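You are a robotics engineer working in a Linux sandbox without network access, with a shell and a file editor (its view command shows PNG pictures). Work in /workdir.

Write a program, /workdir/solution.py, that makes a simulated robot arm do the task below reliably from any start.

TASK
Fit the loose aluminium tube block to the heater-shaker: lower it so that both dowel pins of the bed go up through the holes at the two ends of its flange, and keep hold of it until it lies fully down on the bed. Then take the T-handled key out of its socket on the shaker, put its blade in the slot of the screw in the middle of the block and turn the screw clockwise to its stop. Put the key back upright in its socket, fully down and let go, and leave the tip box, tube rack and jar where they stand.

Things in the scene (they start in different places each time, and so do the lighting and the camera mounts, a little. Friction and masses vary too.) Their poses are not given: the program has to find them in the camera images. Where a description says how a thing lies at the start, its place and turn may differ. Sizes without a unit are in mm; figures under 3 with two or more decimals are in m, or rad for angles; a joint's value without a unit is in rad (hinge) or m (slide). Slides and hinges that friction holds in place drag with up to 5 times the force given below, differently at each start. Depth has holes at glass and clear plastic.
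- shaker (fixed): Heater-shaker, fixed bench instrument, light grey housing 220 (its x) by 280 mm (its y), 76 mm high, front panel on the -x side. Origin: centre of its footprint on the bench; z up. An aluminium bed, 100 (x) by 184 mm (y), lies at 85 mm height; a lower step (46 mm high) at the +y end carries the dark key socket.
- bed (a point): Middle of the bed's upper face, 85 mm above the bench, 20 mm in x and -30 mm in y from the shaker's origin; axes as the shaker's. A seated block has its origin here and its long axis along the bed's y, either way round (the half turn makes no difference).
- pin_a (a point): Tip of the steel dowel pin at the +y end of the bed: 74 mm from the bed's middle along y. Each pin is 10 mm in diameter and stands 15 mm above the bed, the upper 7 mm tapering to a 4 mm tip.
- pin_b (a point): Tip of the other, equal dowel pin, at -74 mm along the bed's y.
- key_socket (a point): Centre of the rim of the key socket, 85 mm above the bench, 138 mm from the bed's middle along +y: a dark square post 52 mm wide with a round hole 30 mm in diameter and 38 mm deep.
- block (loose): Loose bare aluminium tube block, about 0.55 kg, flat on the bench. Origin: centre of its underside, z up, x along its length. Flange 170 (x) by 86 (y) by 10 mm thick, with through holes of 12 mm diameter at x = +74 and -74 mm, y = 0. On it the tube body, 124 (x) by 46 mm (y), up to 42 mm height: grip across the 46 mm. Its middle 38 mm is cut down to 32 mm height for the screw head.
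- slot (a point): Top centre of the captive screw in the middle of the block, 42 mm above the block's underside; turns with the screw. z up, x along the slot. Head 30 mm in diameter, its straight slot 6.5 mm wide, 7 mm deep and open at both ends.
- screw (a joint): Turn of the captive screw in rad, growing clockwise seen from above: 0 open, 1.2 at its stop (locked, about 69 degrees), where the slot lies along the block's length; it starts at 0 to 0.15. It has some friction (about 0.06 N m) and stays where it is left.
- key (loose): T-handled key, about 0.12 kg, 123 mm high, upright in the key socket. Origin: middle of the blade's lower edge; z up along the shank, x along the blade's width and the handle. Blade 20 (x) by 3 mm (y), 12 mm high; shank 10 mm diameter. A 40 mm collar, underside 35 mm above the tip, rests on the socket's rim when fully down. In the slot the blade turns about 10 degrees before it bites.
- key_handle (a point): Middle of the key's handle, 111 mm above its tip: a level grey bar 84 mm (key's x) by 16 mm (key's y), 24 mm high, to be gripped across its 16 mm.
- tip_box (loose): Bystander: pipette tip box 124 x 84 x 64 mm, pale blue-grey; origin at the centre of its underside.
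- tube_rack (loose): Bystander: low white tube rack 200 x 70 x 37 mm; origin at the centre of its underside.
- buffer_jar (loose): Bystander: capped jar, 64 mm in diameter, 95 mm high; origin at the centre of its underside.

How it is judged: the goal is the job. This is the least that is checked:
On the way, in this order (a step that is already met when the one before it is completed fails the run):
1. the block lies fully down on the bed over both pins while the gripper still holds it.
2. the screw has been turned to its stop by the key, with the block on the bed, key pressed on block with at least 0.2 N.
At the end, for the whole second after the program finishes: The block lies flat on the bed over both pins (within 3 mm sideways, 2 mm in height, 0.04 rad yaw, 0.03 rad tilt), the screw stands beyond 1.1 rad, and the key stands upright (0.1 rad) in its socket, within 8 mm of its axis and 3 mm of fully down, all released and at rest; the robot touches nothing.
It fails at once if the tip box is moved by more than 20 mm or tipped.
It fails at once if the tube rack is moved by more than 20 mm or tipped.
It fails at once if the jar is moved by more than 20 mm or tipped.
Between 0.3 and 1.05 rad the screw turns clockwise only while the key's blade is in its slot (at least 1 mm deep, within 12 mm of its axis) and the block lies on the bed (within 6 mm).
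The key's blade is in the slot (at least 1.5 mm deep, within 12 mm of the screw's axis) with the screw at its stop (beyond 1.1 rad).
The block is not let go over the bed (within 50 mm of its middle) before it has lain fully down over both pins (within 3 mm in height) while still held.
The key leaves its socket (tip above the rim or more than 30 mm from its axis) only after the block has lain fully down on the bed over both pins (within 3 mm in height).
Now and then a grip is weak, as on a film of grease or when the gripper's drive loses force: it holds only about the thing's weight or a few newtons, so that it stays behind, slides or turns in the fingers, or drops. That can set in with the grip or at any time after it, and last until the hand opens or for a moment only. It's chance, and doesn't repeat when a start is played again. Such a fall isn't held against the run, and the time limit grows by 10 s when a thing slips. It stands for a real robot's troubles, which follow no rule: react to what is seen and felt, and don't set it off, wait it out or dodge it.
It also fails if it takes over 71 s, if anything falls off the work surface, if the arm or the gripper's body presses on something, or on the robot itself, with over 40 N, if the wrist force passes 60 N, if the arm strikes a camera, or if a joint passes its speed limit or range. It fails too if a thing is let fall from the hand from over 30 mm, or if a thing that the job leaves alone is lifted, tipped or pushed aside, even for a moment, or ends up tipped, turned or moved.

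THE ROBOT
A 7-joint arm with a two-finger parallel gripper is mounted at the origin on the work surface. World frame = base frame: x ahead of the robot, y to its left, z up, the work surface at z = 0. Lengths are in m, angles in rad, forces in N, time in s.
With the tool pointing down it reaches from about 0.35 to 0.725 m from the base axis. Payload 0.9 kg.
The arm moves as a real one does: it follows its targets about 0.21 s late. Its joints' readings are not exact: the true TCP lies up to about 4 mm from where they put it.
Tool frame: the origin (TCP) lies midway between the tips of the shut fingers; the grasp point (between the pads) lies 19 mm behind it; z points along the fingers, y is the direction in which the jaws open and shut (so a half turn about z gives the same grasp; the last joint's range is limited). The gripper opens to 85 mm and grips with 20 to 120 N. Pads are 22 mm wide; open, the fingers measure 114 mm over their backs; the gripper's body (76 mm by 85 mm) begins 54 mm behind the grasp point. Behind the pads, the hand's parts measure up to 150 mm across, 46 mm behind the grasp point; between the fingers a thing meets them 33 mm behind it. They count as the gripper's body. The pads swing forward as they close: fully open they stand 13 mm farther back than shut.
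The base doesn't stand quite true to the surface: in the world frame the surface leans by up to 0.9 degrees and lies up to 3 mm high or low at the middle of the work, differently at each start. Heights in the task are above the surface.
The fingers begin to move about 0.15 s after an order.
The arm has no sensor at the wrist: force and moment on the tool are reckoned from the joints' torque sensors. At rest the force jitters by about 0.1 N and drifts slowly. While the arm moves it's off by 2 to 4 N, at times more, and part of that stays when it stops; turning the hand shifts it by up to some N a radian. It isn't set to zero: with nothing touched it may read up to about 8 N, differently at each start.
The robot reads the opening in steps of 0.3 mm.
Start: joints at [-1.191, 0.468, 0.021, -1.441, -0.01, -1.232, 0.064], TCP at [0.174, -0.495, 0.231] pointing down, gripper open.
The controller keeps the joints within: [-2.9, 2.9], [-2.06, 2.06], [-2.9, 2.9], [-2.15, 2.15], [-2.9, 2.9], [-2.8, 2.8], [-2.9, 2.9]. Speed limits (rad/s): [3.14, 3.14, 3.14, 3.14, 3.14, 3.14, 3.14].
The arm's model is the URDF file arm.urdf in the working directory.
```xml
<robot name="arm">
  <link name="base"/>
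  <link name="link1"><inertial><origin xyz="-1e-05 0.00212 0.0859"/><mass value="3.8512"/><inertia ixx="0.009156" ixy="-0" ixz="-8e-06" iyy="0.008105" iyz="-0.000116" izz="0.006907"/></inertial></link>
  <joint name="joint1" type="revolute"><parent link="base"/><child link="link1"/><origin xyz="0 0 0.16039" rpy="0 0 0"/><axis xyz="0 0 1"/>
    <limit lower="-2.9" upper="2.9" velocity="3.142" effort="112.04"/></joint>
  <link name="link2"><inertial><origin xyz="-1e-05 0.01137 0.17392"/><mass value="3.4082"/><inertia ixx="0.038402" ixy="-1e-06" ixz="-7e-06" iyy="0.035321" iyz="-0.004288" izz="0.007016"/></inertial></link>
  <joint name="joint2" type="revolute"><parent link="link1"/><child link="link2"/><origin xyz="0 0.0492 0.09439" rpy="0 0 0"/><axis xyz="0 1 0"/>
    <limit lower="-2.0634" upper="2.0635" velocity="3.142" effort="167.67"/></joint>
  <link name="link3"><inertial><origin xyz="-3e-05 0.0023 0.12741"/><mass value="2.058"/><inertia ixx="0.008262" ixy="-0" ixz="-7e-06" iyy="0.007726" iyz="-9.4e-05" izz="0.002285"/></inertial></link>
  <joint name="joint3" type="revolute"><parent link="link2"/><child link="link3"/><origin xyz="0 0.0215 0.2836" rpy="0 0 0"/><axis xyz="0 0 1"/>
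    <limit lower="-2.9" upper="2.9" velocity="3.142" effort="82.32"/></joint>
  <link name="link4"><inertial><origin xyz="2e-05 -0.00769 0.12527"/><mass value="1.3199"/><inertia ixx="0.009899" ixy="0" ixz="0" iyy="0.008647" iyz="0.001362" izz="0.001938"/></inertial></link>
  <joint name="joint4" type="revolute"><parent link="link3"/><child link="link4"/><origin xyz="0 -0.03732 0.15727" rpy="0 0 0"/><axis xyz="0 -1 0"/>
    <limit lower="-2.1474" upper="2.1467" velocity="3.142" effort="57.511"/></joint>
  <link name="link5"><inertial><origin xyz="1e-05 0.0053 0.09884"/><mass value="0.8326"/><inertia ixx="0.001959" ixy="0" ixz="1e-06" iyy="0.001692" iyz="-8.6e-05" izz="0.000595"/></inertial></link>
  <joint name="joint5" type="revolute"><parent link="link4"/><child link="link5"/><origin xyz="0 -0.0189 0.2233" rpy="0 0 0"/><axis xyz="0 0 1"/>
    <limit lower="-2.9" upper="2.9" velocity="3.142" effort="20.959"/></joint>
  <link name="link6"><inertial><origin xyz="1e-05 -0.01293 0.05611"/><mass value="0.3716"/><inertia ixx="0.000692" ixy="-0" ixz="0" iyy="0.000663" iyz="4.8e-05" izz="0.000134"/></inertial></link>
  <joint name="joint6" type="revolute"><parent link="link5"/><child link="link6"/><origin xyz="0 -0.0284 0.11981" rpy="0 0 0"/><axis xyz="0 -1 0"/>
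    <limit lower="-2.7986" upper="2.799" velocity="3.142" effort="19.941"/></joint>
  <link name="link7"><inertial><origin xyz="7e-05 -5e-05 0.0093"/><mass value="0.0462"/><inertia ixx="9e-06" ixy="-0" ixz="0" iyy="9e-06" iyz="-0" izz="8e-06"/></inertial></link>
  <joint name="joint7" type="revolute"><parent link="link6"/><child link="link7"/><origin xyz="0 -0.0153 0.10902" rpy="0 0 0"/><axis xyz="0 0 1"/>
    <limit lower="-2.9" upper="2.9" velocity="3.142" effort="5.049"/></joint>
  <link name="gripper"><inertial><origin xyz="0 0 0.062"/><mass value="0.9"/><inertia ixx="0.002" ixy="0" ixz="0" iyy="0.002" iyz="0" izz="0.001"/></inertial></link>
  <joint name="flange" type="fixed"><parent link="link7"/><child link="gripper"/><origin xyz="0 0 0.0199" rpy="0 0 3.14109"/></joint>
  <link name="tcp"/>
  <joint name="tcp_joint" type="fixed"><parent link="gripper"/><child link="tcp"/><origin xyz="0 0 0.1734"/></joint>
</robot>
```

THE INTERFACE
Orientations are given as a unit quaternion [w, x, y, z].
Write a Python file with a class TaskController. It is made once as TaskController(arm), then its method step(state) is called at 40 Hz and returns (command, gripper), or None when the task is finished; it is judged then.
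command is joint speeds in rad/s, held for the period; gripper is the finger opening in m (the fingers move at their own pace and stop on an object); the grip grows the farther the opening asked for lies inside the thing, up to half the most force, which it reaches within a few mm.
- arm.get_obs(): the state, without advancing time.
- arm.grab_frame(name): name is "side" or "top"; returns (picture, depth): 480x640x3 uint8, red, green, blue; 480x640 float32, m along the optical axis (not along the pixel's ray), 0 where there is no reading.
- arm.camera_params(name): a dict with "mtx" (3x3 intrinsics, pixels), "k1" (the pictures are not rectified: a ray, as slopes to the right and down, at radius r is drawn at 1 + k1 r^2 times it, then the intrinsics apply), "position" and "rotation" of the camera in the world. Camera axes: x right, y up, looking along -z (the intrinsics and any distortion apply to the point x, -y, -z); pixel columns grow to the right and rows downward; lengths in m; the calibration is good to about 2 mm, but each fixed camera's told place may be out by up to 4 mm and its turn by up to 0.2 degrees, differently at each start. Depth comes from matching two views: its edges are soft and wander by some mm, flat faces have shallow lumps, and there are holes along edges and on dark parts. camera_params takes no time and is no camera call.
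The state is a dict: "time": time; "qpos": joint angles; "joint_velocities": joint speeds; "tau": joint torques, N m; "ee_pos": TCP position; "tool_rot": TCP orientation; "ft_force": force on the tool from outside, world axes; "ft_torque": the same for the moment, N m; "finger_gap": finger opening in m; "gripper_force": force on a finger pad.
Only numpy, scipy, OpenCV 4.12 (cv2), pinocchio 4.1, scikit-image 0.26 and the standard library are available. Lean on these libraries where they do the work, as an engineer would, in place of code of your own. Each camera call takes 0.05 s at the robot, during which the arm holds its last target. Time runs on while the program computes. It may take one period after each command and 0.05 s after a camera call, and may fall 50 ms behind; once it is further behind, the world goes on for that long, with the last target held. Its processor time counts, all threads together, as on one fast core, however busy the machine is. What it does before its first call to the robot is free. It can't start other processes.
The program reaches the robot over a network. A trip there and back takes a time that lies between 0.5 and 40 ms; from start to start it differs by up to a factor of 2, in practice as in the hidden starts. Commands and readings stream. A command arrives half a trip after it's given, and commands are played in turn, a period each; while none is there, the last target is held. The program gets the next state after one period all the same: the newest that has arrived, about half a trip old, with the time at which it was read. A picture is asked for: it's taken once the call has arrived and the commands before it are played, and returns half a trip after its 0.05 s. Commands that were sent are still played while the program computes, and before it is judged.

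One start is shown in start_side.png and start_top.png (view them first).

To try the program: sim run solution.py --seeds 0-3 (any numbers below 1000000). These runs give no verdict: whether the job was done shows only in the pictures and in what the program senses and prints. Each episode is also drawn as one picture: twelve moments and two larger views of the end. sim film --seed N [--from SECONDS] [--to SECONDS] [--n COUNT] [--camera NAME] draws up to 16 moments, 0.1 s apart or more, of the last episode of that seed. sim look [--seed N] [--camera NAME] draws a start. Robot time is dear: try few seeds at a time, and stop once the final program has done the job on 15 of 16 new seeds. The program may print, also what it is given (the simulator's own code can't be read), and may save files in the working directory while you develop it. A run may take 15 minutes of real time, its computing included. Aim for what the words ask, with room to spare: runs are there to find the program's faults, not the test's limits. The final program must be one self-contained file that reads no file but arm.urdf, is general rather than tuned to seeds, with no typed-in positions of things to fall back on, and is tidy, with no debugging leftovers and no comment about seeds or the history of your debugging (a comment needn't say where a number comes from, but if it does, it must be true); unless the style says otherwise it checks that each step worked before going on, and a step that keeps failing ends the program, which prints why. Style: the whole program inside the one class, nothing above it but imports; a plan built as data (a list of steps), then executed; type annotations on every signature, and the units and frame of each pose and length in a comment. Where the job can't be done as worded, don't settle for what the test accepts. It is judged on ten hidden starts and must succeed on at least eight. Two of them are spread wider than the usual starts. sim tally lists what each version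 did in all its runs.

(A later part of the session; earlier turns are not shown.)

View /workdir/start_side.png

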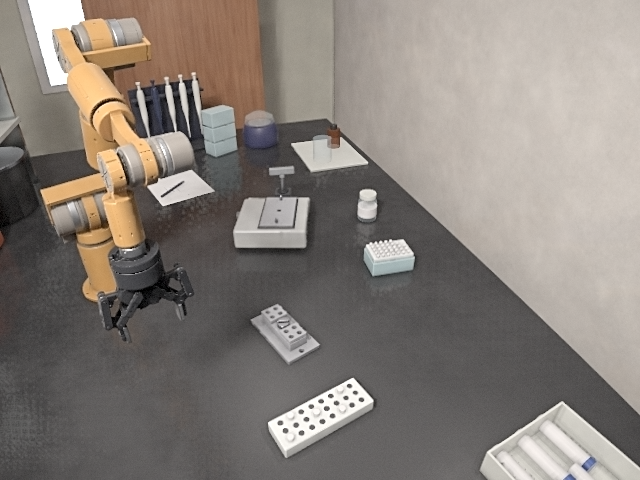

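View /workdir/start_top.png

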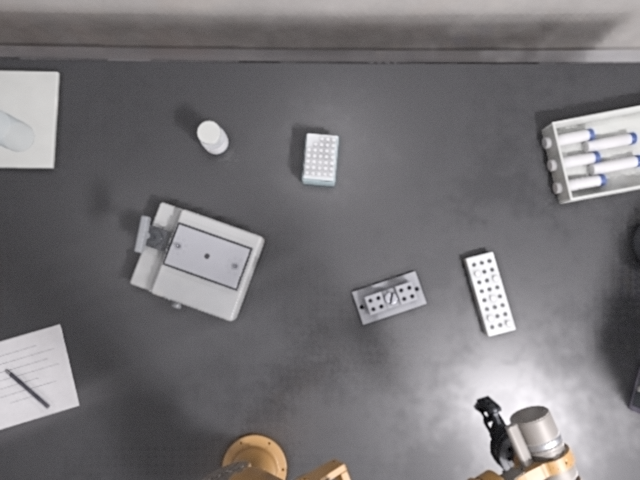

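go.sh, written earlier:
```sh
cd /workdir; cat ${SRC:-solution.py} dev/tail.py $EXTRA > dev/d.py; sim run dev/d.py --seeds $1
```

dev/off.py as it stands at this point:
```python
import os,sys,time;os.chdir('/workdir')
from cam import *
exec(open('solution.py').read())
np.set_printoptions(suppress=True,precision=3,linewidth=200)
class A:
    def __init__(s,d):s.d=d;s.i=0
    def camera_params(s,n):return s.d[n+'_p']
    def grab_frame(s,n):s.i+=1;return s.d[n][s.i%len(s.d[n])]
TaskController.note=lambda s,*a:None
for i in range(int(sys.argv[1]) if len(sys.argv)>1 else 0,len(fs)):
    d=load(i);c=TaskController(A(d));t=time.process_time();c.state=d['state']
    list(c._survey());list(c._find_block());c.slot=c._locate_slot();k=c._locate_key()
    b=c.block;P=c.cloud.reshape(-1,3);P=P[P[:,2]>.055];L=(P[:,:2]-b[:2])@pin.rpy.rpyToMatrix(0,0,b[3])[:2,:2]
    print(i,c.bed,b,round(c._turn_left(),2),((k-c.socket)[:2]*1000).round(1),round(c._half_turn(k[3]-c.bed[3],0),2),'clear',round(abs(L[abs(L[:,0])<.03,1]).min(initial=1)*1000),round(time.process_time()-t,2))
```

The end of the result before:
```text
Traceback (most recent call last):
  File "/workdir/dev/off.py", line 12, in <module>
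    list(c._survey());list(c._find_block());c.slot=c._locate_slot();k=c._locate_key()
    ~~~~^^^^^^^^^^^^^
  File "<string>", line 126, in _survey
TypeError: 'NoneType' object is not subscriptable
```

```bash
cd /workdir; sed -i "s/c.state=d\['state'\]/c.state=d['state'];c.joints=c.state['qpos']/" dev/off.py; python dev/off.py && sh dev/go.sh 2-5
```

```text
0 [0.57  0.187 0.085 0.315 0.    0.   ] [ 0.57  -0.277  0.     2.784  0.     0.   ] 1.14 [-1.1 -1.3] -0.11 clear 1000 0.35
1 [0.566 0.118 0.085 5.944 0.    0.   ] [ 0.499 -0.077  0.     2.338  0.     0.   ] 1.08 [-1.1  0.1] 0.26 clear 96 0.33
2 [ 0.582  0.163  0.085 -0.154  0.     0.   ] [ 0.513 -0.298  0.     2.47   0.     0.   ] 1.17 [-0.5 -0.5] -0.56 clear 303 0.38
3 [ 0.545  0.12   0.085 -0.286  0.     0.   ] [ 0.421 -0.13   0.     0.554  0.     0.   ] 1.18 [0.9 1.8] -0.53 clear 1000 0.4
4 [0.539 0.117 0.085 0.056 0.    0.   ] [ 0.572 -0.338  0.     1.249  0.     0.   ] 1.13 [0.7 0.7] -0.4 clear 383 0.31
5 [ 0.584  0.138  0.085 -0.297  0.     0.   ] [ 0.573 -0.133  0.     0.651  0.     0.   ] 1.12 [-0.5 -0.4] -0.38 clear 228 0.35
6 [0.559 0.181 0.085 0.2   0.    0.   ] [ 0.577 -0.22   0.     2.422  0.     0.   ] 1.18 [ 0.5 -1. ] -0.17 clear 168 0.29
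7 [ 0.565  0.125  0.085 -0.085  0.     0.   ] [ 0.546 -0.338  0.     0.145  0.     0.   ] 1.19 [-1.5 -3. ] -0.01 clear 362 0.32
8 [ 0.565  0.168  0.085 -0.191  0.     0.   ] [ 0.534 -0.311  0.     2.687  0.     0.   ] 1.16 [1.7 0.2] 0.38 clear 463 0.34
9 [0.601 0.131 0.085 0.193 0.    0.   ] [ 0.435 -0.223  0.     2.144  0.     0.   ] 1.21 [-0.6  0.6] 0.5 clear 272 0.35
10 [ 0.59   0.113  0.085 -0.249  0.     0.   ] [ 0.416 -0.245  0.     1.822  0.     0.   ] 1.11 [-0.3  0.4] 0.4 clear 250 0.35
11 [ 0.524  0.136  0.085 -0.33   0.     0.   ] [ 0.538 -0.282  0.     0.464  0.     0.   ] 1.11 [-1.  -0.1] -0.42 clear 374 0.38
seed 2: ran (37.48 s, 0.36 s of it while the program computed)
  peaks (forces smoothed over 0.04 s; joint_speed as a share of its limit): {'wrist_N': 22.85, 'joint_speed': 0.54}
  printed:
    [0.1] survey
          bed [ 0.54  0.12  0.09 -0.29  0.    0.  ] [-0.44 -0.22  0.    0.    0.    0.  ] 0.283
    [0.5] find block
          relief [ 0.19 -0.11  0.6   2.05  0.14  0.43]
          relief [ 0.2  -0.11  0.61  1.99  0.45  0.56]
          relief [ 0.42 -0.13 -0.    0.57  0.    0.  ]
          relief [ 0.42 -0.13 -0.    0.55  0.    0.01]
          relief [ 0.59  0.28  0.04  1.55 -0.3  -0.04]
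          relief [ 0.58  0.29  0.02  1.36 -0.44 -0.15]
          find [(array([ 0.2 , -0.1 ,  0.61,  1.94,  0.45,  0.56]), -0.010725957205710538), (array([ 0.42, -0.13,  0.  ,  0.55,  0.  ,  0.  ]), 0.4519136565461013), (array([ 0.59,  0.28,  0.02,  1.35, -0.44, -0.15]), -0.001056487307374228)]
    [0.8] grip block
          touch -2.993
          grip 44.662 62.393
    [7.7] carry block
    [8.8] sight block
          held [-0.74 -2.62  0.    0.    0.    0.  ] [0.51 0.46 0.51 0.51]
          held [ 2.19 -4.    0.    0.    0.    0.  ] [0.41 0.51 0.46 0.48]
          calib [ 1.85 -0.91] [-3.1   0.16]
    [11.0] seat block
          seat True 0.272 [ 0.21 -0.32  0.27 -0.17 -0.73 -1.98]
          held [ 0.17 -0.71  0.    0.    0.    0.  ] [0.33 0.39 0.52 0.52]
          seen [ 0.17 -0.71  0.    0.    0.    0.  ]
    [14.4] release block
          block [0.58 0.1  0.   0.96 0.   0.  ] 0.456
    [17.1] find key
          block [0.61 0.08 0.   0.41 0.   0.  ] 0.452
          slot 1.14 0.276
          key [  0.89   1.84   0.   172.19   0.     0.  ] 0.98
    [17.4] grip key
          grip 14.996 62.304
    [21.9] insert blade
          blade 0 True 7.06 [ 0.69 -0.83 -7.06 -0.81  0.75 -4.14]
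    [25.5] turn screw
          turn 0.691 -0.034 -0.103
    [28.6] return key
          return 0 False [  0.52   0.13 -35.12   0.2    0.33  -1.91]
    [36.0] check key
          block [0.62 0.06 0.   0.35 0.   0.  ] 0.457
          slot -0.002 0.256
          key [ 4.03 -0.48  0.   45.86  0.    0.  ] 0.672
          final -0.002 [ 4.03 -0.48]
    [36.1] check screw
    Done after 36.2 s.
    saved 0.1350
seed 3: ran (36.69 s, 0.35 s of it while the program computed)
  peaks (forces smoothed over 0.04 s; joint_speed as a share of its limit): {'wrist_N': 25.15, 'joint_speed': 0.58}
  printed:
    [0.1] survey
          bed [0.54 0.12 0.09 0.06 0.   0.  ] [-0.6   0.01  0.    0.    0.    0.  ] 0.28
    [0.6] find block
          relief [ 0.57 -0.34 -0.    1.22  0.01  0.05]
          relief [ 0.57 -0.34 -0.    1.25 -0.02 -0.04]
          relief [ 0.53  0.28  0.03  1.56 -0.45 -0.32]
          relief [ 0.53  0.28  0.02  1.62 -0.47 -0.  ]
          relief [ 0.19 -0.1   0.65  2.34  0.44  0.06]
          relief [ 0.2  -0.09  0.65  2.36  0.76 -0.18]
          find [(array([ 0.57, -0.34,  0.  ,  1.25,  0.  ,  0.  ]), 0.4259639778908923), (array([ 0.56,  0.28,  0.02,  1.26, -0.47, -0.  ]), 0.004795213596869422), (array([ 0.2 , -0.07,  0.65,  2.37,  0.76, -0.18]), -0.011693894542341543)]
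    [0.9] grip block
          touch 0.584
          grip 44.662 64.458
    [7.6] carry block
    [9.0] sight block
          held [-0.69 -3.4   0.    0.    0.    0.  ] [0.5  0.56 0.43 0.42]
          held [-2.74 -2.72  0.    0.    0.    0.  ] [0.48 0.44 0.46 0.48]
          calib [-2.28 -4.74] [-2.07  0.03]
    [11.2] seat block
          seat True 2.383 [ 0.11  0.33  2.38  0.34  0.33 -1.62]
          held [0.1  0.72 0.   0.   0.   0.  ] [0.56 0.48 0.53 0.52]
          seen [0.1  0.72 0.   0.   0.   0.  ]
    [14.3] release block
          block [ 0.48  0.88  0.   -1.84  0.    0.  ] 0.476
    [17.1] find key
          block [ 0.5   0.86  0.   -1.98  0.    0.  ] 0.48
          slot 1.129 0.298
          key [ 0.42  0.67  0.   71.05  0.    0.  ] 1.134
    [17.4] grip key
          grip 15.322 61.545
    [21.1] insert blade
          blade 0 True 7.704 [ 0.48 -0.74 -7.7  -0.33  0.56 -2.79]
    [24.6] turn screw
          turn 0.567 -0.047 -0.122
    [27.9] return key
          return 0 False [  0.45   0.27 -35.06   0.48   0.36  -1.83]
    [35.1] check key
          block [ 0.48  0.9   0.   -1.93  0.    0.  ] 0.474
          slot 0.006 0.248
          key [  1.85  -3.13   0.   -23.18   0.     0.  ] 1.241
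          final 0.006 [ 1.85 -3.13]
    [35.3] check screw
    Done after 35.4 s.
    saved 0.1442
seed 4: ran (37.7 s, 0.29 s of it while the program computed)
  peaks (forces smoothed over 0.04 s; joint_speed as a share of its limit): {'wrist_N': 25.94, 'joint_speed': 0.54}
  printed:
    [0.1] survey
          bed [ 0.58  0.14  0.09 -0.3   0.    0.  ] [-0.24 -0.23  0.    0.    0.    0.  ] 0.328
    [0.5] find block
          relief [ 0.58 -0.13 -0.    0.63  0.01  0.  ]
          relief [ 0.57 -0.13 -0.    0.65 -0.02 -0.03]
          relief [ 0.62  0.29  0.03  1.83 -0.5  -0.3 ]
          relief [ 0.61  0.28  0.03  2.16 -0.5   0.13]
          find [(array([ 0.57, -0.13,  0.  ,  0.65,  0.  ,  0.  ]), 0.4020294635911287), (array([ 0.61,  0.28,  0.03,  2.32, -0.5 ,  0.13]), -0.012058124929247285)]
    [0.8] grip block
          touch 1.09
          grip 44.662 64.676
    [7.8] carry block
    [8.9] sight block
          held [-1.84  1.91  0.    0.    0.    0.  ] [0.5  0.47 0.51 0.49]
          held [-6.8   4.14  0.    0.    0.    0.  ] [0.47 0.46 0.47 0.49]
          calib [-6.15 -1.04] [5.21 0.33]
    [11.1] seat block
          seat True 1.244 [-0.65 -0.44  1.24  0.48 -0.37  0.14]
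          held [-0.67 -0.23  0.    0.    0.    0.  ] [0.46 0.47 0.5  0.43]
          seen [-0.67 -0.23  0.    0.    0.    0.  ]
    [14.7] release block
          block [-0.31 -0.27  0.   -6.94  0.    0.  ] 0.406
    [17.4] find key
          block [-0.33 -0.26  0.   -6.08  0.    0.  ] 0.409
          slot 1.141 0.258
          key [-0.46 -0.43  0.   20.68  0.    0.  ] 1.282
    [17.7] grip key
          grip 14.996 61.825
    [22.1] insert blade
          blade 0 True 7.242 [ 0.39 -0.65 -7.24 -0.19 -0.22 -3.28]
    [25.6] turn screw
          turn 0.583 -0.022 -0.095
    [28.7] return key
          return 0 False [  0.37   0.29 -35.08  -0.03   0.61  -1.94]
    [36.2] check key
          block [-0.33 -0.29  0.   -5.96  0.    0.  ] 0.407
          slot 0.006 0.297
          key [  0.64   2.25   0.   -27.61   0.     0.  ] 1.399
          final 0.006 [0.64 2.25]
    [36.4] check screw
    Done after 36.4 s.
    saved 0.1491
seed 5: ran (38.87 s, 0.4 s of it while the program computed)
  peaks (forces smoothed over 0.04 s; joint_speed as a share of its limit): {'wrist_N': 22.59, 'joint_speed': 0.54}
  printed:
    [0.1] survey
          bed [ 0.58  0.16  0.09 -0.15  0.    0.  ] [ 0.16 -0.07  0.    0.    0.    0.  ] 0.294
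    [0.5] find block
          relief [ 0.19 -0.11  0.6   1.98  0.22  0.42]
          relief [ 0.19 -0.11  0.6   1.98  0.5   0.43]
          relief [ 0.43 -0.52  0.    0.27 -0.4  -0.16]
          relief [ 0.42 -0.51  0.    0.22 -0.37 -0.09]
          relief [ 0.52 -0.3  -0.    2.55  0.    0.  ]
          relief [ 0.51 -0.3  -0.    2.47  0.02  0.02]
          relief [ 0.61  0.32  0.05  1.89 -0.4  -0.41]
          relief [ 0.62  0.32  0.04  1.87 -0.45 -0.4 ]
          relief [ 0.19 -0.5   0.29  1.1   0.24 -0.4 ]
          relief [ 0.2  -0.51  0.29  1.08 -0.18 -0.74]
          relief [ 0.19 -0.42  0.52  1.34  0.15 -0.14]
          relief [ 0.18 -0.41  0.54  1.45  0.34  0.02]
          find [(array([ 0.19, -0.1 ,  0.6 ,  1.89,  0.5 ,  0.43]), -0.022084473702997348), (array([ 0.42, -0.51,  0.  ,  0.22,  0.  ,  0.  ]), -0.042011797632912), (array([ 0.51, -0.3 ,  0.  ,  2.47,  0.  ,  0.  ]), 0.41994870469622464), (array([ 0.63,  0.31,  0.04,  1.92, -0.45, -0.4 ]), 0.035498133151606825), (array([ 0.2 , -0.5 ,  0.29,  1.08, -0.18, -0.74]), -0.028691756078103), (array([ 0.17, -0.4 ,  0.54,  1.52,  0.34,  0.02]), -0.014627274670943427)]
    [0.9] grip block
          touch -1.325
          grip 44.662 64.243
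    [7.7] carry block
    [9.1] sight block
          held [1.43 1.32 0.   0.   0.   0.  ] [0.53 0.44 0.5  0.45]
          held [-2.06  2.17  0.    0.    0.    0.  ] [0.52 0.42 0.5  0.38]
          calib [-1.02 -1.11] [3.37 0.74]
    [11.4] seat block
          seat True 0.571 [ 0.25 -0.53  0.57 -0.31  0.61 -2.17]
          held [ 0.41 -0.34  0.    0.    0.    0.  ] [0.44 0.5  0.48 0.41]
          seen [ 0.41 -0.34  0.    0.    0.    0.  ]
    [14.9] release block
          block [ 0.21  0.33  0.   -1.11  0.    0.  ] 0.428
    [17.6] find key
          block [ 0.23  0.34  0.   -1.19  0.    0.  ] 0.427
          slot 1.13 0.301
          key [ -0.67  -0.22   0.   -15.27   0.     0.  ] 1.117
    [18.0] grip key
          grip 14.996 61.613
    [22.5] insert blade
          blade 0 True 7.017 [ 0.37 -0.39 -7.02 -0.54  0.77 -2.63]
    [26.0] turn screw
          turn 0.359 -0.224 -0.301
    29.9 s: 'turn screw' failed: no stop was felt
          return 0 False [  0.56   0.01 -35.02   0.16  -0.02  -2.39]
    [37.3] check key
          block [ -0.42   0.34   0.   -10.33   0.     0.  ] 0.438
          slot -0.006 0.285
          key [  0.35   0.2    0.   -16.22   0.     0.  ] 1.273
          final -0.006 [0.35 0.2 ]
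    [37.5] check screw
    Done after 37.5 s.
    saved 0.1435
seed 2 drawn, picture: /workdir/pics/film_22_2.png
seed 3 drawn, picture: /workdir/pics/film_22_3.png
seed 4 drawn, picture: /workdir/pics/film_22_4.png
seed 5 drawn, picture: /workdir/pics/film_22_5.png
4 run
```

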